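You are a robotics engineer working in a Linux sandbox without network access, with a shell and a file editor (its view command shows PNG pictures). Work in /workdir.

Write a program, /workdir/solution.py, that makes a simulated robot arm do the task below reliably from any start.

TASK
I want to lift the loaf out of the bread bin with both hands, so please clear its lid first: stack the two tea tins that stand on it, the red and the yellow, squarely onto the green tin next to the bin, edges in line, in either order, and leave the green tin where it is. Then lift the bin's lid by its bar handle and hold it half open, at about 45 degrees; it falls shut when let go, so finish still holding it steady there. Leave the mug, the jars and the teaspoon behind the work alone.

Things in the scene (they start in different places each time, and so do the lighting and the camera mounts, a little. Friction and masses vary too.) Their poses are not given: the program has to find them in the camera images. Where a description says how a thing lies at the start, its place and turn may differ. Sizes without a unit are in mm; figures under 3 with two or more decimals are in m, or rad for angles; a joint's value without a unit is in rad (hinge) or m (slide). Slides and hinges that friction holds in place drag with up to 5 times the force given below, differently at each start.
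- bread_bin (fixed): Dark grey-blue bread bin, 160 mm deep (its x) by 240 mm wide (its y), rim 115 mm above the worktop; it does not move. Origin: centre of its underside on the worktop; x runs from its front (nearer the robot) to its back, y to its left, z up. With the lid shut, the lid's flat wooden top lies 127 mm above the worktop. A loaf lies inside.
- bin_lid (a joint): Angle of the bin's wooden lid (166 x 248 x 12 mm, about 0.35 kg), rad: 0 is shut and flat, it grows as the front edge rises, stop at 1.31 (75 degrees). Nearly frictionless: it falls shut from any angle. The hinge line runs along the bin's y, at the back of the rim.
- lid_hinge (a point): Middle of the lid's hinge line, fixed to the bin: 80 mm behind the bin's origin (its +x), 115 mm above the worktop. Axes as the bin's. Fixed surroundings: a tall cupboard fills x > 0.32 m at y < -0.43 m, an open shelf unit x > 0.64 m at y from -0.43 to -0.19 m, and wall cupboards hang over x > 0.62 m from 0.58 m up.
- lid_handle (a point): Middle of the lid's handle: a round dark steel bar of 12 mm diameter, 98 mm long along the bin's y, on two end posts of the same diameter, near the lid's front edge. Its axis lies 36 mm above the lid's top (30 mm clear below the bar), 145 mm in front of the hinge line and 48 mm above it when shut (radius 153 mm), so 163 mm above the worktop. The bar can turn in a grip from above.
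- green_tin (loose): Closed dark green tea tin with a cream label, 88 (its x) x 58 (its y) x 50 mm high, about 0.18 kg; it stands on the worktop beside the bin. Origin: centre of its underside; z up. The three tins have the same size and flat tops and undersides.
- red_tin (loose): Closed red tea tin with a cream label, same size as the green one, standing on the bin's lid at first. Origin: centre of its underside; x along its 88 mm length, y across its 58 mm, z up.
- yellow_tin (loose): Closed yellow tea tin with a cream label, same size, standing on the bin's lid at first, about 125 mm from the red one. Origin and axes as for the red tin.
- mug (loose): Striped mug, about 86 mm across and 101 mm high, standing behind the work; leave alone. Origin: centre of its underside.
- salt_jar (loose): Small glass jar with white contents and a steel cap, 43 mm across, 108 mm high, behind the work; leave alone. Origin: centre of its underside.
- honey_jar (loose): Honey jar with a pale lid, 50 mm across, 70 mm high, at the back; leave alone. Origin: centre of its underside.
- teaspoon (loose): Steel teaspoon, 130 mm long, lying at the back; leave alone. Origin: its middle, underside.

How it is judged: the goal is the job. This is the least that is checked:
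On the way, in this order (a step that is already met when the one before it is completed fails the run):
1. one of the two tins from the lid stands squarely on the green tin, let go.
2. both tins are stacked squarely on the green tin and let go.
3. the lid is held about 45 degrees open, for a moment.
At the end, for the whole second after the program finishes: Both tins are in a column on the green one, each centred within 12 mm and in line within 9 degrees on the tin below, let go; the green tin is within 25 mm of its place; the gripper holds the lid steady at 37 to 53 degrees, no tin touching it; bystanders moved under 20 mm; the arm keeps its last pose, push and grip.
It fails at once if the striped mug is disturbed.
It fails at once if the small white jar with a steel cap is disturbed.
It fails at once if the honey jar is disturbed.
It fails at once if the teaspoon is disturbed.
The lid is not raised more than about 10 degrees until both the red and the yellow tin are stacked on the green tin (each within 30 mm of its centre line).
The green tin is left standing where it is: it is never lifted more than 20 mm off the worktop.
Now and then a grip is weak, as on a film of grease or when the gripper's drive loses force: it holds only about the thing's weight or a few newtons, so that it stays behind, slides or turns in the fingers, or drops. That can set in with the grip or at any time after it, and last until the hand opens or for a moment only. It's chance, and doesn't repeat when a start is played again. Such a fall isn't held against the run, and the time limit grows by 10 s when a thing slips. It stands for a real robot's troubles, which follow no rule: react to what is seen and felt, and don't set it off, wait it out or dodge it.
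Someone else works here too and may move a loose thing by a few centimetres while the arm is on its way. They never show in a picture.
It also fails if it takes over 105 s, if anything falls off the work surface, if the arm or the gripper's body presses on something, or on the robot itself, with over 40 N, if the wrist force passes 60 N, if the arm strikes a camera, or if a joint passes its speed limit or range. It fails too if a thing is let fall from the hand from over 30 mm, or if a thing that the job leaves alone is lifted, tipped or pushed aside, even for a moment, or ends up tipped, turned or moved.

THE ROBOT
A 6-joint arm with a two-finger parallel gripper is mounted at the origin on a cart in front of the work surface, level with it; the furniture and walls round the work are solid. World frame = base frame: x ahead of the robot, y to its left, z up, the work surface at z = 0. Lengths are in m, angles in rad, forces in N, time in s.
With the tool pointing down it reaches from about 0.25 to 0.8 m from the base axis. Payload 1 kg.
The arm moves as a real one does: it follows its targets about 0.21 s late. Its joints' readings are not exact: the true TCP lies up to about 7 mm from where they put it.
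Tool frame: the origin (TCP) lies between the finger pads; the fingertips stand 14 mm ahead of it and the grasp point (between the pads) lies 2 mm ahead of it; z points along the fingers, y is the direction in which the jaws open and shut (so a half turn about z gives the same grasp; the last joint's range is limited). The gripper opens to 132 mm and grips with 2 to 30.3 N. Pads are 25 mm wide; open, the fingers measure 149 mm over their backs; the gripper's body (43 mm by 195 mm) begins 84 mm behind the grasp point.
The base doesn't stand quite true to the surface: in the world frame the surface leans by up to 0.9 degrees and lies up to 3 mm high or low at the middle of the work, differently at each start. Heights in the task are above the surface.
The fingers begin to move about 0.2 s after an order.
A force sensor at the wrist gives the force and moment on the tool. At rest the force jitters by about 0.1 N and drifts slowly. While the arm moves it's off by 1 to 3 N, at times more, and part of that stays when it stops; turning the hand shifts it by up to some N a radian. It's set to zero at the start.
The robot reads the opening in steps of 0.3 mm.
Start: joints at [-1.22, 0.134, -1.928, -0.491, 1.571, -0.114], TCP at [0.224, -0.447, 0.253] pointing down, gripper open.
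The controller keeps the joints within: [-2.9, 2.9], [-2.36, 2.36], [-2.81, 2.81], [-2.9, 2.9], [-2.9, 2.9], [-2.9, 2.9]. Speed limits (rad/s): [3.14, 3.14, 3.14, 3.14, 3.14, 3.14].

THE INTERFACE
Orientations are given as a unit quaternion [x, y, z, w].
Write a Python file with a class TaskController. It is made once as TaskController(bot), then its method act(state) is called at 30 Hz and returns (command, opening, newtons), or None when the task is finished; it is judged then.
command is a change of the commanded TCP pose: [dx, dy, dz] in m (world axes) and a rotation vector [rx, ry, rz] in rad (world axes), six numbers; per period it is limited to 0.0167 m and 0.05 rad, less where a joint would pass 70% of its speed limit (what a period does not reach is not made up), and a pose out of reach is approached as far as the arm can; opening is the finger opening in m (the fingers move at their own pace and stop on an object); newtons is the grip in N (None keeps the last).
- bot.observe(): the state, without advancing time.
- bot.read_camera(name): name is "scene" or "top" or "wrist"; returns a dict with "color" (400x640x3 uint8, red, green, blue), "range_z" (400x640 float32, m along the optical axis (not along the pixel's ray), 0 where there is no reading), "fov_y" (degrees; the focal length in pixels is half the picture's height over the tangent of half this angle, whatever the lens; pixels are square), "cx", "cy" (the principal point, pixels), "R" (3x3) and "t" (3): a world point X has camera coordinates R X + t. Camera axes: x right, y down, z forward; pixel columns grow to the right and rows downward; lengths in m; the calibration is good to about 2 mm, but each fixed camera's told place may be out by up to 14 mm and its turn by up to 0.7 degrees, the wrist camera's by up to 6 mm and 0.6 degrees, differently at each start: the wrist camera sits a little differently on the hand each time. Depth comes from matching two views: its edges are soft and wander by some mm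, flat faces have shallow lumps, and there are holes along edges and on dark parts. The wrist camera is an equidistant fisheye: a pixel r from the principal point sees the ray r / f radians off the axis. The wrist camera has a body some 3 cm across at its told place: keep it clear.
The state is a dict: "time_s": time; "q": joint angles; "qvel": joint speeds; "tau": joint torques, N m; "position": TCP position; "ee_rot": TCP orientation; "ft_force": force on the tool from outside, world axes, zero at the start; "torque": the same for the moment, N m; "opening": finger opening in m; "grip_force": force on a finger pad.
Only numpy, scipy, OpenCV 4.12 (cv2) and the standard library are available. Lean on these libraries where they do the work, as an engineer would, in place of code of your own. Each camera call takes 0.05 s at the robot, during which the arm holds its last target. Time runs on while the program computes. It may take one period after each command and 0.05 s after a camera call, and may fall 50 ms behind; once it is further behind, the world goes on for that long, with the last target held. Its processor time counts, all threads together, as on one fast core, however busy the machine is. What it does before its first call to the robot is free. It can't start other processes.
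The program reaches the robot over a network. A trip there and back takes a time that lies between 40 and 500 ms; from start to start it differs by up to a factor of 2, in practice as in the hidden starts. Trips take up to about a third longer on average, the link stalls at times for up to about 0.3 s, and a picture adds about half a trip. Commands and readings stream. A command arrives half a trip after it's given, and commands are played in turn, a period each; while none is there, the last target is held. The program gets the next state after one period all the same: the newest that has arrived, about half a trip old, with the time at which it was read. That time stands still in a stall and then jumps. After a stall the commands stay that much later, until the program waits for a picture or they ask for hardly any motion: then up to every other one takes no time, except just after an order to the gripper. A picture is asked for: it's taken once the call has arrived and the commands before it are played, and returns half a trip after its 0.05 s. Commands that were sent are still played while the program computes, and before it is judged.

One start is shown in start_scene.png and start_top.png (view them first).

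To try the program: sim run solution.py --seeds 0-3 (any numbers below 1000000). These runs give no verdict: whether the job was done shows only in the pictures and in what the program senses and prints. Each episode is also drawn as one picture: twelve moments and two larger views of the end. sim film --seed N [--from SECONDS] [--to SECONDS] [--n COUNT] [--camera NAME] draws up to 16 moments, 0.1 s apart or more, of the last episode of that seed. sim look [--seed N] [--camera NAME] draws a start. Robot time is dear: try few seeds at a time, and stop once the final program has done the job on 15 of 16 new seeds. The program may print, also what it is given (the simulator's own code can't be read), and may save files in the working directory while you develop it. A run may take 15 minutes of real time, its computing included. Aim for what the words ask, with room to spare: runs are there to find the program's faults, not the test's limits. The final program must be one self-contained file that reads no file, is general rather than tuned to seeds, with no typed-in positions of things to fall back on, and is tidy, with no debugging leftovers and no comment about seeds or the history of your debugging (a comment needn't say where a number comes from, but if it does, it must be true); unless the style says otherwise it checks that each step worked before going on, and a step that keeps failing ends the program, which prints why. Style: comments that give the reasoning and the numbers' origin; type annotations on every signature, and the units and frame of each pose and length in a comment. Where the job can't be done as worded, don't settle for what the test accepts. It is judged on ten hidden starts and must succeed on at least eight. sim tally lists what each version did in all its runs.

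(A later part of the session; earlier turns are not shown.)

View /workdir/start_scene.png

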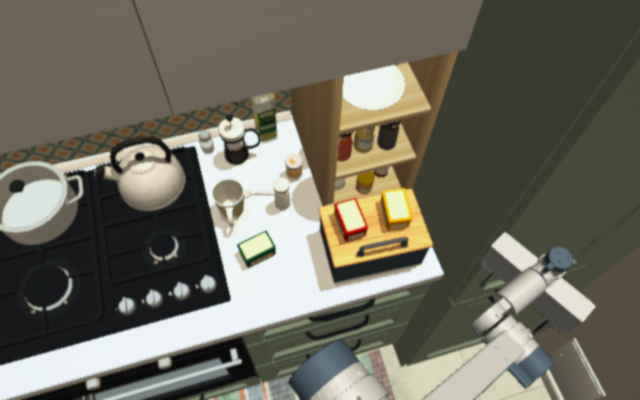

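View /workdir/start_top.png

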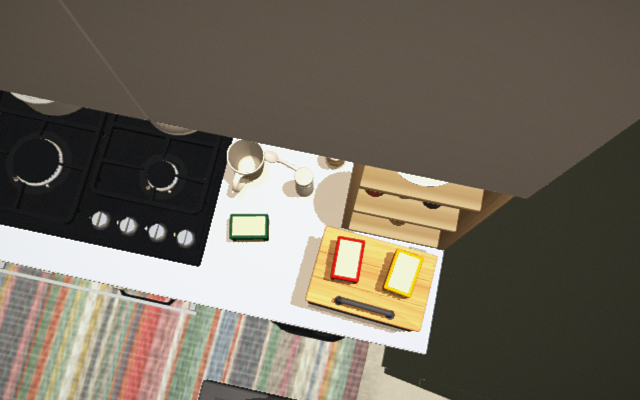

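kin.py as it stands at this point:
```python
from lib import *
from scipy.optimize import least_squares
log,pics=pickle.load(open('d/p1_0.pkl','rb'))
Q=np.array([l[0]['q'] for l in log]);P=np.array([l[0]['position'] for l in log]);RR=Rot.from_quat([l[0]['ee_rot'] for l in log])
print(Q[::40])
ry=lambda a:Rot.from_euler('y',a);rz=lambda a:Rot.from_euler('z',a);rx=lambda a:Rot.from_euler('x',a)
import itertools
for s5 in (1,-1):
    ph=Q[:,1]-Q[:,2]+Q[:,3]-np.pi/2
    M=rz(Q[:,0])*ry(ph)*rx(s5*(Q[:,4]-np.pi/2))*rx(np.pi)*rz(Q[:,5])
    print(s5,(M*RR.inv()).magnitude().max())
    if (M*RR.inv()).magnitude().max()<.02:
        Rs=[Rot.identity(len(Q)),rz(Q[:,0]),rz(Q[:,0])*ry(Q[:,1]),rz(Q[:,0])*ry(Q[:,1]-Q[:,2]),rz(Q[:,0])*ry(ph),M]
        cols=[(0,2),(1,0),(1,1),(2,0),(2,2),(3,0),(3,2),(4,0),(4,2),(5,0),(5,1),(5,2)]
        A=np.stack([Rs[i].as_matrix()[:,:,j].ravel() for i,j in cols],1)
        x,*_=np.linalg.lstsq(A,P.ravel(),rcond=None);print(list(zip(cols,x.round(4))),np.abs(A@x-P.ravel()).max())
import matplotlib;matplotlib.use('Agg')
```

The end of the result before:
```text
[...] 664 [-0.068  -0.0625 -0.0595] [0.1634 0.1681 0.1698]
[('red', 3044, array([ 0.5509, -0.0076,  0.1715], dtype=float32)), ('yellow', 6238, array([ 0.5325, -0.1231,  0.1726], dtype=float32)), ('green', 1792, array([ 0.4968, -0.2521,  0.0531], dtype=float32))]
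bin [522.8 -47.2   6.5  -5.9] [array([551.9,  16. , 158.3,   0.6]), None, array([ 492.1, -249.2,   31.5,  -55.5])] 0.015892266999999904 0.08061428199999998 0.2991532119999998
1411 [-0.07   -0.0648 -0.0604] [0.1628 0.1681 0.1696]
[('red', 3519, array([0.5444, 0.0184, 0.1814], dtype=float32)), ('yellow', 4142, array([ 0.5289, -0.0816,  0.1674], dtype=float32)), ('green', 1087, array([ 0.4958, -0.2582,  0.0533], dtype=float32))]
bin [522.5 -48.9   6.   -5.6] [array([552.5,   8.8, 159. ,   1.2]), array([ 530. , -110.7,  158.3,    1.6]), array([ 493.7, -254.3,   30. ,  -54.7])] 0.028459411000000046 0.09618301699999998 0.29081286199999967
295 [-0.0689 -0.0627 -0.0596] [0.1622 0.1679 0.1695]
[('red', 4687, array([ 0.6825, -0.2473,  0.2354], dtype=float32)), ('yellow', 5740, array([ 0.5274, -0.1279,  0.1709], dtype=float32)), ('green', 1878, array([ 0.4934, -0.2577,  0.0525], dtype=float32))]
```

```bash
cd /workdir; cat > src/b.py <<'E'


# ---------------------------------------------------------------------------- planning

# The hand, tool frame. The body's height and the camera's place were read from the cameras.
BODY = Box.spanning((-0.0215, -0.0975, -0.165), (0.0215, 0.0975, -0.082))
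BODY_POINTS = grid((-0.0215, 0, 0.0215), np.linspace(-0.0975, 0.0975, 13), (-0.165, -0.082))
FINGER_THICKNESS = 0.0085
FINGER_POINTS = grid((-0.0125, 0.0125), (-1, 1), (0.014, -0.01, -0.04, -0.075))  # y: which finger
BALLS = np.array([[0.0705, -0.012, -0.1415], [0, 0, -0.215]])  # wrist camera, last joint
BALL_RADII = np.array([0.02, 0.035])
# Joint 4's housing sticks out to the arm's right: balls in the wrist link's frame.
HOUSING = np.array([[-WRIST_LINK, -0.08, 0], [-WRIST_LINK, -0.02, 0], [-0.07, 0, 0]])
HOUSING_RADIUS = 0.045
TIN_POINTS = grid(np.linspace(-0.5, 0.5, 5), np.linspace(-0.5, 0.5, 4), (-0.5, 0.5)) * TIN
ROOM = 0.02  # more clearance than this is no gain: the joints' readings err by up to 7 mm
LEAST_ROOM = 0.004  # with less than this, a pose is not tried


def arm_posture(tools: Array) -> tuple[Array, Array]:
    """Joint angles (n, 6) for tool poses (n, 4, 4), NaN if out of reach, and the wrist link's poses."""
    wrist = tools[:, :3, 3] - TOOL_LENGTH * tools[:, :3, 2]
    radius = np.hypot(wrist[:, 0], wrist[:, 1])
    q1 = np.arctan2(wrist[:, 1], wrist[:, 0]) - np.arcsin(SIDE_OFFSET / radius)
    base = Rotation.from_euler("z", q1)
    rest = base.inv() * Rotation.from_matrix(tools[:, :3, :3]) * Rotation.from_euler("x", np.pi)
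    pitch, roll, spin = rest.as_euler("YXZ").T
    out = np.sqrt(radius ** 2 - SIDE_OFFSET ** 2) - WRIST_LINK * np.cos(pitch)
    up = wrist[:, 2] + WRIST_LINK * np.sin(pitch) - SHOULDER_HEIGHT
    cosine = (out ** 2 + up ** 2 - UPPER_ARM ** 2 - FOREARM ** 2) / (2 * UPPER_ARM * FOREARM)
    bend = np.arccos(np.where(np.abs(cosine) < 0.97, cosine, np.nan))
    q2 = np.arctan2(out, up) - np.arctan2(FOREARM * np.sin(bend), UPPER_ARM + FOREARM * np.cos(bend))
    links = np.tile(np.eye(4), (len(tools), 1, 1))
    links[:, :3, :3], links[:, :3, 3] = (base * Rotation.from_euler("y", pitch)).as_matrix(), wrist
    return np.column_stack([q1, q2, -bend, pitch + np.pi / 2 - q2 - bend, roll + np.pi / 2, -spin]), links


@dataclass
class Obstacles:
    """What the arm must keep clear of, world frame."""
    boxes: list[Box]
    clutter: cKDTree  # points on the bystanders and the hob

    def distance(self, points: Array) -> Array:
        """Distance of points (..., 3) from the nearest obstacle; exact up to 5 cm."""
        nearest = np.min([box.distance(points) for box in self.boxes], axis=0)
        low = points[..., 2] < self.clutter.maxes[2] + 0.03
        nearest[low] = np.minimum(nearest[low], self.clutter.query(
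            points[low], distance_upper_bound=0.05)[0])
        return nearest

    def clearance(self, tools: Array, opening: Any, held: Optional[Pose] = None) -> Array:
        """The least gap round arm, hand and held tin (tool frame) at each tool pose (n, 4, 4),
        at most ROOM; -1 where the joints cannot go. `opening` is one value or one per pose."""
        joints, links = arm_posture(tools)
        fingers = np.tile(FINGER_POINTS, (len(tools), 1, 1))
        fingers[..., 1] *= np.reshape(opening, (-1, 1)) / 2 + FINGER_THICKNESS
        # The fingers work among things measured from close by, so they get 6 mm of credit.
        parts = [(to_world(tools, BODY_POINTS), 0.0), (to_world(tools, fingers), -0.006),
                 (to_world(tools, BALLS), BALL_RADII), (to_world(links, HOUSING), HOUSING_RADIUS)]
        if held is not None:
            parts.append((to_world(tools @ held, TIN_POINTS), 0.0))
        gaps = np.min([(self.distance(points) - radius).min(1) for points, radius in parts], axis=0)
        return np.where((np.abs(joints) < JOINT_RANGE).all(1), np.minimum(gaps, ROOM), -1.0)


def hand_down(heading: float, pitch: float) -> Pose:
    """A tool orientation: pointing down with its x at the heading, then pitched about the jaws'
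    axis (positive: the fingers swing towards the camera's side)."""
    return turn("z", heading) @ turn("x", np.pi) @ turn("y", pitch)


def lean(tools: Array) -> Array:
    """How far each tool pose points from straight down."""
    return np.arccos(np.clip(-tools[..., 2, 2], -1, 1))


def heading(tools: Array) -> Array:
    """Each tool pose's turn about world z, counted so that it never crosses joint 6's dead zone."""
    joints = arm_posture(tools)[0]
    return joints[:, 0] - joints[:, 5]


def interpolate(start: Pose, goal: Pose, shares: Array) -> Array:
    """Poses on the straight way from start to goal. The turn about world z is split off and made
    the way joint 6 can go; that also keeps a carried tin level."""
    first = Rotation.from_matrix(start[:3, :3])
    change = Rotation.from_matrix(goal[:3, :3]) * first.inv()
    twist = 2 * np.arctan2(*change.as_quat()[2:])
    wanted = np.diff(heading(np.array([start, goal])))[0]
    twist += 2 * np.pi * np.round((wanted - twist) / (2 * np.pi))
    tip = (Rotation.from_euler("z", -twist) * change).as_rotvec()
    poses = np.tile(np.eye(4), (len(shares), 1, 1))
    poses[:, :3, :3] = (Rotation.from_euler("z", twist * shares)
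                        * Rotation.from_rotvec(np.outer(shares, tip)) * first).as_matrix()
    poses[:, :3, 3] = start[:3, 3] + np.outer(shares, goal[:3, 3] - start[:3, 3])
    return poses


def eased(duration: float) -> Array:
    """Shares of a move, one per period: `duration` at full speed, eased in and out over 0.3 s."""
    speeds = np.convolve(np.ones(int(duration / PERIOD) + 1), np.hanning(11)[1:-1])
    return np.cumsum(speeds) / speeds.sum()


def plan_route(start: Pose, goal: Pose, obstacles: Obstacles, opening: float,
               held: Optional[Pose]) -> list[Pose]:
    """Waypoints to the goal: straight if that is clear, else the lowest clear way over the top
    (so a tin that slips falls least), if need be turning the hand away from the furniture."""
    def pulled(pose: Pose, gap: float) -> Pose:
        x, y, z = pose[:3, 3]
        return make_pose(pose[:3, :3], np.array([min(x, 0.64 - gap), max(y, -0.43 + gap), z]))

    def shortfall(route: list[Pose]) -> float:
        legs = zip([start] + route, route)
        tools = np.concatenate([interpolate(a, b, np.linspace(0, 1, 6 if np.allclose(
            a[:3, :3], b[:3, :3]) and np.allclose(a[:2, 3], b[:2, 3]) else 24)) for a, b in legs])
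        gaps = obstacles.clearance(tools, opening, held)
        # Close to its ends a route may be as tight as the ends themselves are.
        needs = [gaps[i] - 0.002 + 0.1 * np.linalg.norm(tools[:, :2, 3] - tools[i, :2, 3], axis=1)
                 for i in (0, -1)]
        return float((np.minimum(np.minimum(*needs), 0.017) - gaps).max())

    routes = [[goal]]
    for extra in (0.0, 0.025, 0.05, 0.09, 0.14):
        height = max(start[2, 3], goal[2, 3]) + extra
        a, b = raised(start, height - start[2, 3]), raised(goal, height - goal[2, 3])
        routes += [[a, b, goal]] + [[a, pulled(a, gap), pulled(b, gap), b, goal] for gap in (0.13, 0.2)]
    shortfalls = []
    for route in routes:
        shortfalls.append(shortfall(route))
        if shortfalls[-1] <= 0:
            return route
    if min(shortfalls) > 0.008:
        raise Setback("no clear way for the hand")
    return routes[int(np.argmin(shortfalls))]


class Grasp(NamedTuple):
    """A way to take a tin and to set it on the column."""
    tool: Pose  # where the jaws start to close
    held: Pose  # the tin in the tool frame once they have closed
    opening: float  # on approach
    width: float  # of the tin between the jaws
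    merit: float


FINGER_GAP = 0.012  # between each pad and the tin, on approach


def rate_placings(held: Array, width: Any, seat: Pose, obstacles: Obstacles) -> tuple[Array, Array]:
    """For tins held so (n, 4, 4; tool frame), the tool poses (2, n, 4, 4) that put them on the
    seat, one for each half turn, and their merits: millimetres of clearance, less penalties."""
    tools = np.array([seat @ turn("z", half) @ np.linalg.inv(held) for half in (0, np.pi)])
    merits = [1000 * obstacles.clearance(t, width + 2 * FINGER_GAP) - 4 * lean(t) for t in tools]
    # With the camera's side raised, the held tin hides more of the column.
    return tools, np.where(lean(tools) < 1.0, merits - 4 * np.maximum(tools[..., 2, 0], 0), -1000)


def plan_grasp(tin: Pose, seat: Pose, obstacles: Obstacles) -> Optional[Grasp]:
    """The grasp that leaves most room both where the tin is and at its seat on the column.

    The 195 mm body often does not fit between tin and furniture, so the choice is: jaws across
    the tin's width or length, the hand pitched about the jaws' axis, a deep or a shallow grip, and
    the hand off to one side so that closing slides the tin clear. A tin that lies on its side is
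    righted by the same search: taken with the hand pitched one way, set down pitched the other.
    """
    options = grid(range(4), np.radians(np.arange(-45, 46, 15)), (0.002, 0.012))
    quarter, pitch, rise = options.T
    width = np.where(quarter % 2, TIN[0], TIN[1])
    in_tin = np.array([shift(0, 0, r) @ hand_down(k * np.pi / 2, p) @ shift(0, 0, -GRASP_POINT)
                       for k, p, r in options])
    held = np.linalg.inv(in_tin)
    places, place_merits = rate_placings(held, width, seat, obstacles)
    place_headings = np.array([heading(tools) for tools in places])
    best = None
    for aside in (0.0, 0.011, -0.011, 0.022, -0.022):
        tools = tin @ in_tin @ shift(0, aside, 0)
        opening = width + 2 * (FINGER_GAP + abs(aside))
        usable = np.flatnonzero((lean(tools) < 1.0) & (np.abs(tools[:, 2, 1]) < 0.7)
                                & (opening <= MAX_OPENING) & (place_merits.max(0) > 0))
        if not len(usable):
            continue
        gaps = obstacles.clearance(tools[usable], opening[usable])
        swing = np.abs(place_headings[:, usable] - heading(tools[usable]))
        merits = (1000 * gaps + (place_merits[:, usable] - swing).max(0) - 200 * abs(aside)
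                  - 200 * rise[usable] - 0.5 * np.abs(heading(tools[usable])) - quarter[usable] % 2)
        merits[gaps < LEAST_ROOM] = -np.inf
        i = usable[merits.argmax()]
        if merits.max() > (best.merit if best else -np.inf):
            best = Grasp(tools[i], held[i], opening[i], width[i], merits.max())
    return best


def plan_peek(place: Pose, held: Pose, width: float, base: Pose, obstacles: Obstacles,
              view: View, mount: Pose) -> Pose:
    """The tool pose nearest above `place` from which the wrist camera (`mount`: tool frame) sees
    enough of the base tin's top past the held one."""
    steps = np.arange(-0.09, 0.091, 0.015)
    offsets = grid(steps, steps, (0.03, 0.065, 0.1))
    tools = np.tile(place, (len(offsets), 1, 1))
    tools[:, :3, 3] += offsets
    top = to_world(base, grid(np.linspace(-0.5, 0.5, 8), np.linspace(-0.5, 0.5, 6), (0.5,)) * TIN)
    in_tool = to_local(place, top - offsets[:, None])
    visible = view.pixels(to_local(mount, in_tool))[2]
    jaws = Box.spanning((-0.0125, -width / 2 - 0.01, -0.082), (0.0125, width / 2 + 0.01, 0.014))
    for box in (Box(held, TIN + 0.004), jaws, BODY):
        visible &= ~box.hides(mount[:3, 3], in_tool)
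    for box in obstacles.boxes:
        if box.distance(base[:3, 3]) > 0:
            visible &= ~box.hides((tools @ mount)[:, None, :3, 3], top + 0.002 * UP)
    merits = (np.minimum(visible.mean(1), 0.37) - 2 * np.linalg.norm(offsets[:, :2], axis=1)
              - 0.5 * offsets[:, 2])
    likely = np.argsort(-merits)[:200]
    gaps = obstacles.clearance(tools[likely], width, held)
    return tools[likely[np.argmax(merits[likely] + 25 * gaps)]]


def on_bar(bin_pose: Pose, angle: float, hand: Pose) -> Pose:
    """The tool pose that holds the bar at this lid angle; `hand` is the tool's pose from the
    bar's middle, in the bin's axes. The hand keeps its orientation and lets the bar turn."""
    return lid_frame(bin_pose, angle) @ shift(*BAR) @ turn("y", -angle) @ hand


def plan_bar_grip(bin_pose: Pose, obstacles: Obstacles, now: Pose) -> Pose:
    """The hand's pose on the bar (see on_bar), leaning towards the robot as far as the shelf asks.

    The bar sits 5 mm behind the TCP: it rolls up to 4.7 mm (radius times 45 degrees) towards the
    fingertips on the way, and they still start 17 mm above the lid.
    """
    best, best_merit = None, -np.inf
    for side, back in product((-1, 1), np.radians((10, 20, 30))):
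        hand = turn("y", -back) @ hand_down(side * np.pi / 2, 0) @ shift(0, 0, 0.005)
        tools = np.array([on_bar(bin_pose, a, hand) for a in np.linspace(0, LID_GOAL + 0.1, 6)])
        gap = obstacles.clearance(tools, 0.05).min()
        merit = 1000 * gap - 5 * back - abs(np.diff(heading(np.array([now, tools[0]])))[0])
        if gap >= LEAST_ROOM and merit > best_merit:
            best, best_merit = hand, merit
    if best is None:
        raise Failure("no room for the hand at the lid's handle")
    return best
E
cat > src/c.py <<'E'


# ---------------------------------------------------------------------------- moving

class Arm:
    """Motion, gripper and wrist camera routines on top of the robot's incremental commands."""

    GRIP = 16.0  # several times what a tin or the lid needs; low enough to slide before 60 N

    def __init__(self, bot: Any) -> None:
        self.bot = bot
        self.state: dict = {}
        self.target = np.eye(4)  # the commanded tool pose
        self.opening = MAX_OPENING  # the commanded opening
        self.gripped: Optional[float] = None  # width of what the jaws should be holding
        self.correction = np.eye(4)  # the wrist camera's true pose in its told frame
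        self.mount = np.eye(4)  # the wrist camera's true pose in the tool frame

    @property
    def tool(self) -> Pose:
        """The tool pose by the joints' latest readings."""
        return make_pose(Rotation.from_quat(self.state["ee_rot"]).as_matrix(), self.state["position"])

    def calibrate(self) -> None:
        """At rest with open jaws: take over the arm's pose and find the wrist camera's mount."""
        self.target = self.tool
        view = View(self.bot.read_camera("wrist"), True)
        offset = camera_offset(view, self.tool, self.state["opening"])
        if offset is not None:
            self.correction = shift(*view.camera[:3, :3].T @ self.tool[:3, :3] @ offset)
        self.mount = np.linalg.inv(self.tool) @ view.camera @ self.correction

    def step(self, pose: Pose) -> Steps:
        """Command the pose for one period, and notice if the jaws have lost their hold."""
        rotation = Rotation.from_matrix(pose[:3, :3] @ self.target[:3, :3].T).as_rotvec()
        command, self.target = np.r_[pose[:3, 3] - self.target[:3, 3], rotation], pose
        yield command
        if self.gripped is not None and self.state["opening"] < self.gripped - 0.007:
            self.gripped = None
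            raise Setback("it slipped out of the fingers")

    def wait(self, duration: float) -> Steps:
        """Hold the target; returns the mean wrist force over the last few periods."""
        forces = []
        for _ in range(round(duration / PERIOD)):
            yield from self.step(self.target)
            forces.append(self.state["ft_force"])
        return np.mean(forces[-4:], axis=0)

    def settle(self) -> Steps:
        """Wait until the readings show the arm at its target; returns the wrist force there."""
        for _ in range(45):
            if np.linalg.norm(self.state["position"] - self.target[:3, 3]) < 0.0015:
                break
            yield from self.step(self.target)
        return (yield from self.wait(0.13))

    def move(self, goal: Pose, speed: float = 0.3, limit: float = 18.0) -> Steps:
        """Go straight to the goal; back off if the wrist force changes by more than `limit`."""
        start = self.target
        if np.allclose(start, goal, atol=2e-4):
            return
        path = interpolate(start, goal, np.linspace(0, 1, 11))
        rotations = Rotation.from_matrix(path[:, :3, :3])
        swing = (rotations[1:] * rotations[:-1].inv()).magnitude().sum()
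        joint_travel = 10 * np.nanmax(np.abs(np.diff(arm_posture(path)[0], axis=0)))
        # Under the controller's 1.5 rad/s and 2.2 rad/s a joint, so no part of a command is lost.
        duration = max(np.linalg.norm(goal[:3, 3] - start[:3, 3]) / speed, swing / 1.35, joint_travel / 1.8)
        rest = self.state["ft_force"]
        limit += 5 * swing  # the sensor's zero shifts as the hand turns
        path = interpolate(start, goal, eased(duration))
        for i, pose in enumerate(path):
            yield from self.step(pose)
            if np.linalg.norm(self.state["ft_force"] - rest) > limit:
                for earlier in path[max(i - 24, 0):i][::-1]:
                    yield from self.step(earlier)
                raise Setback("the hand met something")

    def touch_down(self, depth: float) -> Steps:
        """Creep down by at most `depth` until something pushes back; returns whether it did."""
        rest = yield from self.settle()
        for _ in range(int(depth / 0.0003)):  # 9 mm/s: about 3 mm pass before a touch is known
            yield from self.step(raised(self.target, -0.0003))
            if self.state["ft_force"][2] - rest[2] > 3.0:
                # Take back the part of the command that the arm has not followed yet.
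                yield from self.step(raised(self.target, self.state["position"][2] - self.target[2, 3]))
                return True
        return bool((yield from self.wait(0.4))[2] - rest[2] > 2.0)

    def close(self, width: float) -> Steps:
        """Close gently on a thing of this width, and check that it is there and firmly held."""
        while self.opening > width - 0.004:
            self.opening -= 0.003
            yield from self.step(self.target)
        self.opening = 0.0
        firm = 0
        for _ in range(45):
            yield from self.step(self.target)
            firm = firm + 1 if self.state["grip_force"] > 0.6 * self.GRIP else 0
            if firm == 4:
                break
        if abs(self.state["opening"] - width) > 0.005:
            raise Setback(f"the jaws stopped at {1000 * self.state['opening']:.0f} mm")
        if firm < 4:
            raise Setback("the grip is weak")
        self.gripped = self.state["opening"]

    def open(self, opening: float) -> Steps:
        """Open the jaws, and wait until they have."""
        self.gripped, self.opening = None, min(opening, MAX_OPENING)
        for _ in range(60):
            yield from self.step(self.target)
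            if self.state["opening"] > self.opening - 0.006:
                return

    def look(self) -> Steps:
        """Let the arm catch up and take a wrist picture; returns it with the tool's pose in it."""
        yield from self.wait(0.4)
        view = View(self.bot.read_camera("wrist"), True, self.correction)
        self.state = self.bot.observe()
        return view, view.camera @ np.linalg.inv(self.mount)


# ---------------------------------------------------------------------------- the job

class TaskController:
    """Survey, stack the tins one by one, lift the lid. Each step is checked and retried."""

    HOVER = 0.06  # above a grasp: the fingertips clear the tin's top by 20 mm or more
    ATTEMPTS = 5  # for each tin and for the lid

    def __init__(self, bot: Any) -> None:
        self.bot = bot
        self.arm = Arm(bot)
        self.bin = np.eye(4)
        self.tins: dict[str, Pose] = {}  # as last seen
        self.column = ["green"]  # the tins known to stand squarely, from the bottom up
        self.astray: Optional[str] = None  # the tin in the hand, or lost from it
        self.clutter = cKDTree(np.zeros((1, 3)))
        self.job = self.run()

    def act(self, state: dict) -> Optional[tuple[Array, float, float]]:
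        """One period of the job: the pose change, opening and grip, or None at the end."""
        self.arm.state = state
        command = next(self.job, None)
        return None if command is None else (command, self.arm.opening, self.arm.GRIP)

    def say(self, message: str) -> None:
        """Print a line of the run's record."""
        print(f"{self.arm.state['time_s']:5.1f} s  {message}")

    def run(self) -> Steps:
        """The whole job."""
        try:
            self.arm.calibrate()
            yield from self.persist("finding the bin and the tins", self.survey)
            while len(self.column) < 3:
                yield from self.persist("stacking a tin", self.stack_one)
            yield from self.persist("lifting the lid", self.lift_lid)
        except Failure as reason:
            self.say(f"giving up: {reason}")

    def persist(self, what: str, routine: Any) -> Steps:
        """Run a routine until it works; give up if it keeps failing."""
        for _ in range(self.ATTEMPTS):
            try:
                return (yield from routine())
            except Setback as reason:
                self.say(f"{what}: {reason}")
        raise Failure(f"{what} failed {self.ATTEMPTS} times")

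    def fixed_boxes(self) -> list[Box]:
        """Furniture and worktop; the worktop's height is taken from the bin's."""
        return FURNITURE + [Box.spanning((0.3, -1.5, -1.0), (1.5, 1.5, self.bin[2, 3]))]

    def obstacles(self, without: Optional[str] = None) -> Obstacles:
        """Everything known to be in the way, but for one tin."""
        tins = [Box(pose, TIN) for name, pose in self.tins.items() if name != without]
        return Obstacles(self.fixed_boxes() + bin_boxes(self.bin) + tins, self.clutter)

    def travel(self, goal: Pose, without: Optional[str] = None, held: Optional[Pose] = None) -> Steps:
        """Go to the goal by a clear route."""
        opening = self.arm.gripped or max(self.arm.opening, self.arm.state["opening"])
        for waypoint in plan_route(self.arm.target, goal, self.obstacles(without), opening, held):
            yield from self.arm.move(waypoint)

    def overview(self, spot: Array) -> Steps:
        """Take a wide picture from above a spot (world x, y); returns it."""
        # Pitched so, the camera looks straight down, and the fingers are in front of the work.
        x, y = np.clip(spot[0] - 0.11, 0.33, 0.5), max(spot[1], -0.29)
        self.arm.opening = MAX_OPENING
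        yield from self.travel(shift(x, y, 0.3) @ hand_down(0, 0.3))
        return (yield from self.arm.look())[0]

    # ------------------------------------------------------------------ finding things

    def survey(self) -> Steps:
        """Find the bin, the three tins and the bystanders."""
        top = View(self.bot.read_camera("top"), False)
        floor = commonest(top.cloud[:, 2], -0.04, 0.04, 0.003)

        def level(points: Array, height: float) -> Array:
            points = points[np.abs(points[:, 2] - floor - height) < 0.02]
            points = points[Obstacles(FURNITURE, self.clutter).distance(points) > 0.02]
            if len(points) < 20:
                raise Setback("the top camera does not show the bin and the green tin")
            return points

        lid = densest(level(top.cloud, LID_TOP), 0.16)[:, :2].astype(np.float32)
        middle = np.array(cv2.minAreaRect(lid)[0])
        green = densest(level(top.painted("green"), TIN[2]), 0.06).mean(0)
        self.bin = shift(*middle, 0)
        # Between the two, the camera sees past the bin's edge down to the green tin.
        view = yield from self.overview((middle + green[:2]) / 2)
        found = fit_bin(view, self.bin, 0.05, 0.9)
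        if found is None:
            raise Setback("the bin is not seen")
        self.bin = found
        for name in HUES:
            self.tins[name] = self.find_tin(view, name)
        self.map_clutter(view)

    def map_clutter(self, view: View) -> None:
        """Note everything else that stands on the worktop, as columns of points."""
        heights = np.nan_to_num(view.points[..., 2], nan=-1.0)
        # Soft depth edges leave points in mid-air; those lie on steep slopes.
        smooth = cv2.morphologyEx(heights, cv2.MORPH_GRADIENT, np.ones((3, 3))) < 0.012
        points = view.points[smooth & (heights > self.bin[2, 3] + 0.012) & (heights < 0.22)]
        points = np.unique(np.round(points[points[:, 0] > 0.35] / 0.006), axis=0) * 0.006
        known = Obstacles(self.obstacles().boxes[:3] + self.obstacles().boxes[4:], self.clutter)
        points = points[known.distance(points) > 0.02]
        columns = [points * (1, 1, share) for share in (1, 0.75, 0.5, 0.25)]
        self.clutter = cKDTree(np.concatenate(columns + [np.zeros((1, 3))]))

    def find_tin(self, view: View, name: str) -> Pose:
        """Search the picture for a tin by its colour, wherever and however it lies."""
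        scenery = Obstacles(self.fixed_boxes() + bin_boxes(self.bin), self.clutter)
        paint = view.painted(name)
        paint = paint[(paint[:, 2] > 0) & (paint[:, 2] < 0.24) & (paint[:, 0] < 0.8)]
        paint = paint[scenery.distance(paint) > 0.012]
        if len(paint) < 60:
            raise Setback(f"the {name} tin is not seen")
        paint = densest(paint, 0.06)
        spot = (paint.min(0) + paint.max(0)) / 2
        near = view.cloud[np.linalg.norm(view.cloud - spot, axis=1) < 0.05]
        plane = fit_plane(near[scenery.distance(near) > 0.012], UP, 0.85)
        if plane is not None:
            middle, normal = plane
            guess = shift(*middle) if angle_between(normal, UP) < 0.08 else aligned(shift(*middle), normal)
            tin = fit_tin(view, guess @ shift(0, 0, -TIN[2] / 2), 0.03, np.pi / 2)
            if tin is not None:
                return tin
        raise Setback(f"the {name} tin's pose is not clear")

    def find_held(self, view: View, tool: Pose, expected: Pose) -> Optional[Pose]:
        """The held tin's pose in the tool frame, or None if it is not between the jaws."""
        guess = tool @ expected
        # The face turned most nearly to the camera shows the tin's pitch in the jaws.
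        offset, size = upper_face(guess)
        face = guess @ offset
        local = to_local(face, view.cloud)
        between = np.abs(to_local(tool, view.cloud)[:, 1]) < self.arm.gripped / 2 - 0.005
        near = (np.abs(local[:, :2]) < size / 2).all(1) & (np.abs(local[:, 2] + 0.01) < 0.03)
        plane = fit_plane(view.cloud[between & near], face[:3, 2], 0.7)
        if plane is None:
            return None
        middle, normal = plane
        face = aligned(face, normal)
        face = fit_face(view, face @ shift(0, 0, to_local(face, middle)[2]), size, 0.03, 0.07)
        if face.seen < 0.4 or face.clash > 0.06:
            return None
        return np.linalg.inv(tool) @ face.pose @ np.linalg.inv(offset)

    # ------------------------------------------------------------------ stacking

    def seat(self) -> Pose:
        """Where the next tin belongs."""
        return self.tins[self.column[-1]] @ shift(0, 0, TIN[2])

    def stack_one(self) -> Steps:
        """Put one more tin on the column and check that it stands squarely."""
        if self.astray is not None:
            yield from self.recover()
        name, grasp = yield from self.approach()
        held = yield from self.pick(name, grasp)
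        yield from self.place(name, held, grasp.width)
        view, _ = yield from self.arm.look()
        tin = fit_tin(view, self.seat())
        if tin is None:
            raise Setback(f"the {name} tin is not on the column")
        self.tins[name], self.astray = tin, None
        offset, twist = misfit(tin, self.seat())
        result = f"the {name} tin stands {1000 * offset:.1f} mm and {np.degrees(twist):.1f} degrees off"
        if offset > 0.007 or twist > np.radians(5):  # the task allows 12 mm and 9 degrees
            raise Setback(result)
        self.say(result)
        self.column.append(name)

    def approach(self) -> Steps:
        """Choose a tin and hover over it until a fresh picture confirms where it is."""
        loose = [name for name in self.tins if name not in self.column]
        # A tin that lies on or against the column has to go first.
        loose = [n for n in loose if misfit(self.tins[n], self.seat())[0] < 0.09] or loose
        for _ in range(4):
            plans = {n: plan_grasp(self.tins[n], self.seat(), self.obstacles(n)) for n in loose}
            plans = {n: grasp for n, grasp in plans.items() if grasp is not None}
            if not plans:
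                raise Failure("no room for the hand to take a tin and stack it")
            name = max(plans, key=lambda n: plans[n].merit)
            grasp, loose = plans[name], [name]
            self.arm.opening = grasp.opening
            yield from self.travel(raised(grasp.tool, self.HOVER))
            view, _ = yield from self.arm.look()
            before, tin = self.tins[name], fit_tin(view, self.tins[name])
            self.tins[name] = tin if tin is not None else self.find_tin(view, name)
            offset, twist = misfit(before, self.tins[name])
            if tin is not None and offset < 0.01 and twist < 0.1:
                return name, grasp._replace(tool=tin @ np.linalg.inv(before) @ grasp.tool)
            self.say(f"the {name} tin has moved by {1000 * offset:.0f} mm")
        raise Setback(f"the {name} tin does not stay put")

    def pick(self, name: str, grasp: Grasp) -> Steps:
        """Take the tin and lift it a little; returns its pose in the tool frame."""
        arm = self.arm
        try:
            yield from arm.move(raised(grasp.tool, self.HOVER - 0.01))
            yield from arm.move(grasp.tool, speed=0.1, limit=10)
            yield from arm.wait(0.1)
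            yield from arm.close(grasp.width)
            self.astray = name
            yield from arm.move(raised(grasp.tool, 0.022), speed=0.1)
            view, tool = yield from arm.look()
            held = self.find_held(view, tool, grasp.held)
            if held is None or self.slipped(held, grasp.held):
                # Back down by as much as the tin has risen, so that it is not let fall.
                risen = 0.022 if held is None else self.lowest(tool @ held) - self.lowest(self.tins[name])
                yield from arm.move(raised(arm.target, -np.clip(risen, 0, 0.022)), speed=0.05)
                raise Setback(f"the {name} tin did not come up with the hand")
            return held
        except Setback:
            yield from arm.open(grasp.opening)
            yield from arm.move(raised(grasp.tool, self.HOVER))
            self.astray = None
            raise

    @staticmethod
    def slipped(held: Pose, before: Pose) -> bool:
        """Whether a tin has slid or turned in the jaws by more than the measuring error."""
        return (np.linalg.norm((held - before)[[0, 2], 3]) > 0.007
                or angle_between(held[:3, 2], before[:3, 2]) > 0.1)

    @staticmethod
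    def lowest(tin: Pose) -> float:
        """World height of a tin's lowest corner."""
        return float(to_world(tin, TIN_POINTS)[:, 2].min())

    def placing(self, name: str, held: Pose, width: float) -> Pose:
        """The tool pose that sets the held tin on its seat."""
        tools, merits = rate_placings(held[None], width, self.seat(), self.obstacles(name))
        swing = np.abs(heading(tools[:, 0]) - heading(self.arm.target[None]))
        return tools[np.argmax(merits[:, 0] - swing), 0]

    def place(self, name: str, held: Pose, width: float) -> Steps:
        """Carry the tin to the column, line it up by one picture of both, and set it down."""
        arm, base = self.arm, self.column[-1]
        view = View(self.bot.read_camera("wrist"), True)
        for _ in range(4):
            peek = plan_peek(self.placing(name, held, width), held, width, self.tins[base],
                             self.obstacles(name), view, arm.mount)
            yield from self.travel(peek, name, held)
            view, tool = yield from arm.look()
            held = self.find_held(view, tool, held)
            seen = fit_tin(view, self.tins[base], least_seen=0.15)
            offset, twist = misfit(seen, self.tins[base])
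            self.tins[base] = seen
            if offset < 0.008 and twist < 0.1:
                break
            self.say(f"the {base} tin has moved by {1000 * offset:.0f} mm")
        goal = self.placing(name, held, width)
        yield from self.travel(raised(goal, 0.025), name, held)
        yield from arm.move(raised(goal, 0.004), speed=0.06, limit=8)
        touched = yield from arm.touch_down(0.01)
        yield from arm.open(width + 2 * FINGER_GAP)
        yield from arm.move(raised(arm.target, self.HOVER), speed=0.2)

    def recover(self) -> Steps:
        """After a slip or a knock, find the stray tin again."""
        name = self.astray
        del self.tins[name]
        view = yield from self.overview(self.arm.target[:2, 3])
        self.tins[name] = self.find_tin(view, name)
        self.astray = None

    # ------------------------------------------------------------------ the lid

    def lift_lid(self) -> Steps:
        """Take the bar, swing the lid up along its arc and check its angle by eye."""
        arm = self.arm
        others = Obstacles(self.fixed_boxes() + [Box(p, TIN) for p in self.tins.values()], self.clutter)
        hand = plan_bar_grip(self.bin, others, arm.target)
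        arm.opening = 0.05
        yield from self.travel(raised(on_bar(self.bin, 0, hand), self.HOVER))
        view, _ = yield from arm.look()
        found = fit_bin(view, self.bin, 0.015, 0.07)
        if found is None:
            raise Setback("the shut lid is not seen")
        self.bin = found
        grip = on_bar(self.bin, 0, hand)
        yield from arm.move(grip @ shift(0, 0, -0.035))
        yield from arm.move(grip, speed=0.08, limit=10)
        rest = yield from arm.settle()
        yield from arm.close(BAR_WIDTH)
        for share in eased(3.0):
            yield from arm.step(on_bar(self.bin, share * LID_GOAL, hand))
        view, tool = yield from arm.look()
        self.say(f"lid {np.degrees(self.lid_angle(view, LID_GOAL))}")
        yield from arm.wait(0.5)

    def lid_angle(self, view: View, expected: float) -> Optional[float]:
        """The lid's angle from the plane of its top, or None if it is not about as expected."""
        lid = lid_frame(self.bin, expected)
        local = to_local(lid, view.cloud) - (-0.07, 0, LID[2])
        plane = fit_plane(view.cloud[(np.abs(local) < (0.055, 0.11, 0.03)).all(1)], lid[:3, 2], 0.4)
        if plane is None:
            return None
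        normal = plane[1] @ self.bin[:3, :3]
        return float(np.arctan2(normal[0], normal[2]))
E
cat > src/dev.py <<'E'


import pickle as _pk, time as _tm
_Base=TaskController
class _Bot:
    def __init__(s,b,c): s.b=b;s.c=c
    def observe(s): return s.b.observe()
    def read_camera(s,n):
        f=s.b.read_camera(n);s.c.pics.append((n,s.b.observe()['time_s'],f));return f
class TaskController(_Base):
    def __init__(s,bot):
        s.pics=[];s.log=[];super().__init__(_Bot(bot,s));s.cpu=0
    def act(s,st):
        t=_tm.process_time()
        try:
            r=super().act(st)
        except Exception:
            import traceback;print(traceback.format_exc());r=None
        s.cpu+=_tm.process_time()-t
        s.log.append((st,s.arm.target.copy(),s.arm.opening))
        if r is None:
            fn='d/r_%d_%d.pkl'%(s.bin[0,3]*1e3,s.bin[1,3]*1e3);print(fn,'cpu',round(s.cpu,1))
            _pk.dump(dict(log=s.log,pics=s.pics,bin=s.bin,tins=s.tins,corr=s.arm.correction,mount=s.arm.mount,clutter=s.clutter.data),open(fn,'wb'))
        return r
E
cat > mk.sh <<'E'
cat src/a.py src/b.py src/c.py > solution.py; cat solution.py src/dev.py > dev.py
E
sh mk.sh
cat > t2.py <<'E'
from solution import *
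import pickle,time
np.set_printoptions(precision=3,suppress=True,linewidth=160)
log,pics=pickle.load(open('d/p1_0.pkl','rb'))
tool=lambda st:make_pose(Rotation.from_quat(st['ee_rot']).as_matrix(),st['position'])
T=np.array([tool(l[0]) for l in log]);print('ik',np.abs(arm_posture(T)[0]-np.array([l[0]['q'] for l in log])).max())
c=TaskController(None);v=View(pics[2]['wrist'],True);c.bin=fit_bin(v,shift(.52,-.05,0),.04,.8)
for n in HUES:
    t=time.process_time();c.tins[n]=c.find_tin(v,n);print(n,c.tins[n][:3,3],time.process_time()-t)
t=time.process_time();c.map_clutter(v);print(c.clutter.n,time.process_time()-t)
for n in('red','yellow'):
    t=time.process_time();g=plan_grasp(c.tins[n],c.seat(),c.obstacles(n));print(g,time.process_time()-t)
t=time.process_time();print(np.array(plan_route(T[0],shift(.4,-.15,.3)@hand_down(0,.3),c.obstacles(),.132,None))[:,:3,3],time.process_time()-t)
c.arm.target=g.tool;pl=c.placing(n,g.held,g.width);mount=np.linalg.inv(tool(pics[2]['st']))@v.camera
t=time.process_time();pk=plan_peek(pl,g.held,g.width,c.tins['green'],c.obstacles(n),v,mount);print(pl,pk[:3,3]-pl[:3,3],time.process_time()-t)
t=time.process_time();print(np.array(plan_route(raised(g.tool,.022),pk,c.obstacles(n),.058,g.held))[:,:3,3],time.process_time()-t)
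E
python3 t2.py
```

```text
ik 0.00024559038916593945
red [0.549 0.008 0.16 ] 0.058609782
yellow [ 0.526 -0.112  0.159] 0.06478974400000004
green [ 0.489 -0.255  0.031] 0.06370949400000003
10153 0.15800635900000004
Grasp(tool=array([[ 1.   ,  0.023,  0.   ,  0.549],
       [ 0.023, -1.   , -0.   ,  0.008],
       [ 0.   ,  0.   , -1.   ,  0.164],
       [ 0.   ,  0.   ,  0.   ,  1.   ]]), held=array([[ 1.   ,  0.   ,  0.   ,  0.   ],
       [-0.   , -1.   ,  0.   , -0.   ],
       [-0.   , -0.   , -1.   ,  0.004],
       [ 0.   ,  0.   ,  0.   ,  1.   ]]), opening=np.float64(0.082), width=np.float64(0.058), merit=np.float64(38.609075777646936)) 0.02171156799999996
Grasp(tool=array([[ 1.   ,  0.014,  0.   ,  0.526],
       [ 0.014, -1.   , -0.   , -0.112],
       [ 0.   ,  0.   , -1.   ,  0.163],
       [ 0.   ,  0.   ,  0.   ,  1.   ]]), held=array([[ 1.   ,  0.   ,  0.   ,  0.   ],
       [-0.   , -1.   ,  0.   , -0.   ],
       [-0.   , -0.   , -1.   ,  0.004],
       [ 0.   ,  0.   ,  0.   ,  1.   ]]), opening=np.float64(0.082), width=np.float64(0.058), merit=np.float64(38.62231342015858)) 0.02038096700000014
[[ 0.224 -0.447  0.3  ]
 [ 0.224 -0.3    0.3  ]
 [ 0.4   -0.15   0.3  ]
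 [ 0.4   -0.15   0.3  ]
 [ 0.4   -0.15   0.3  ]] 0.010711834000000087
[[ 0.576 -0.817 -0.     0.489]
 [-0.817 -0.576 -0.    -0.255]
 [ 0.     0.    -1.     0.085]
 [ 0.     0.     0.     1.   ]] [-0.03  0.    0.03] 0.045081236999999996
[[ 0.526 -0.112  0.185]
 [ 0.459 -0.255  0.185]
 [ 0.459 -0.255  0.115]] 0.007975843000000093
```

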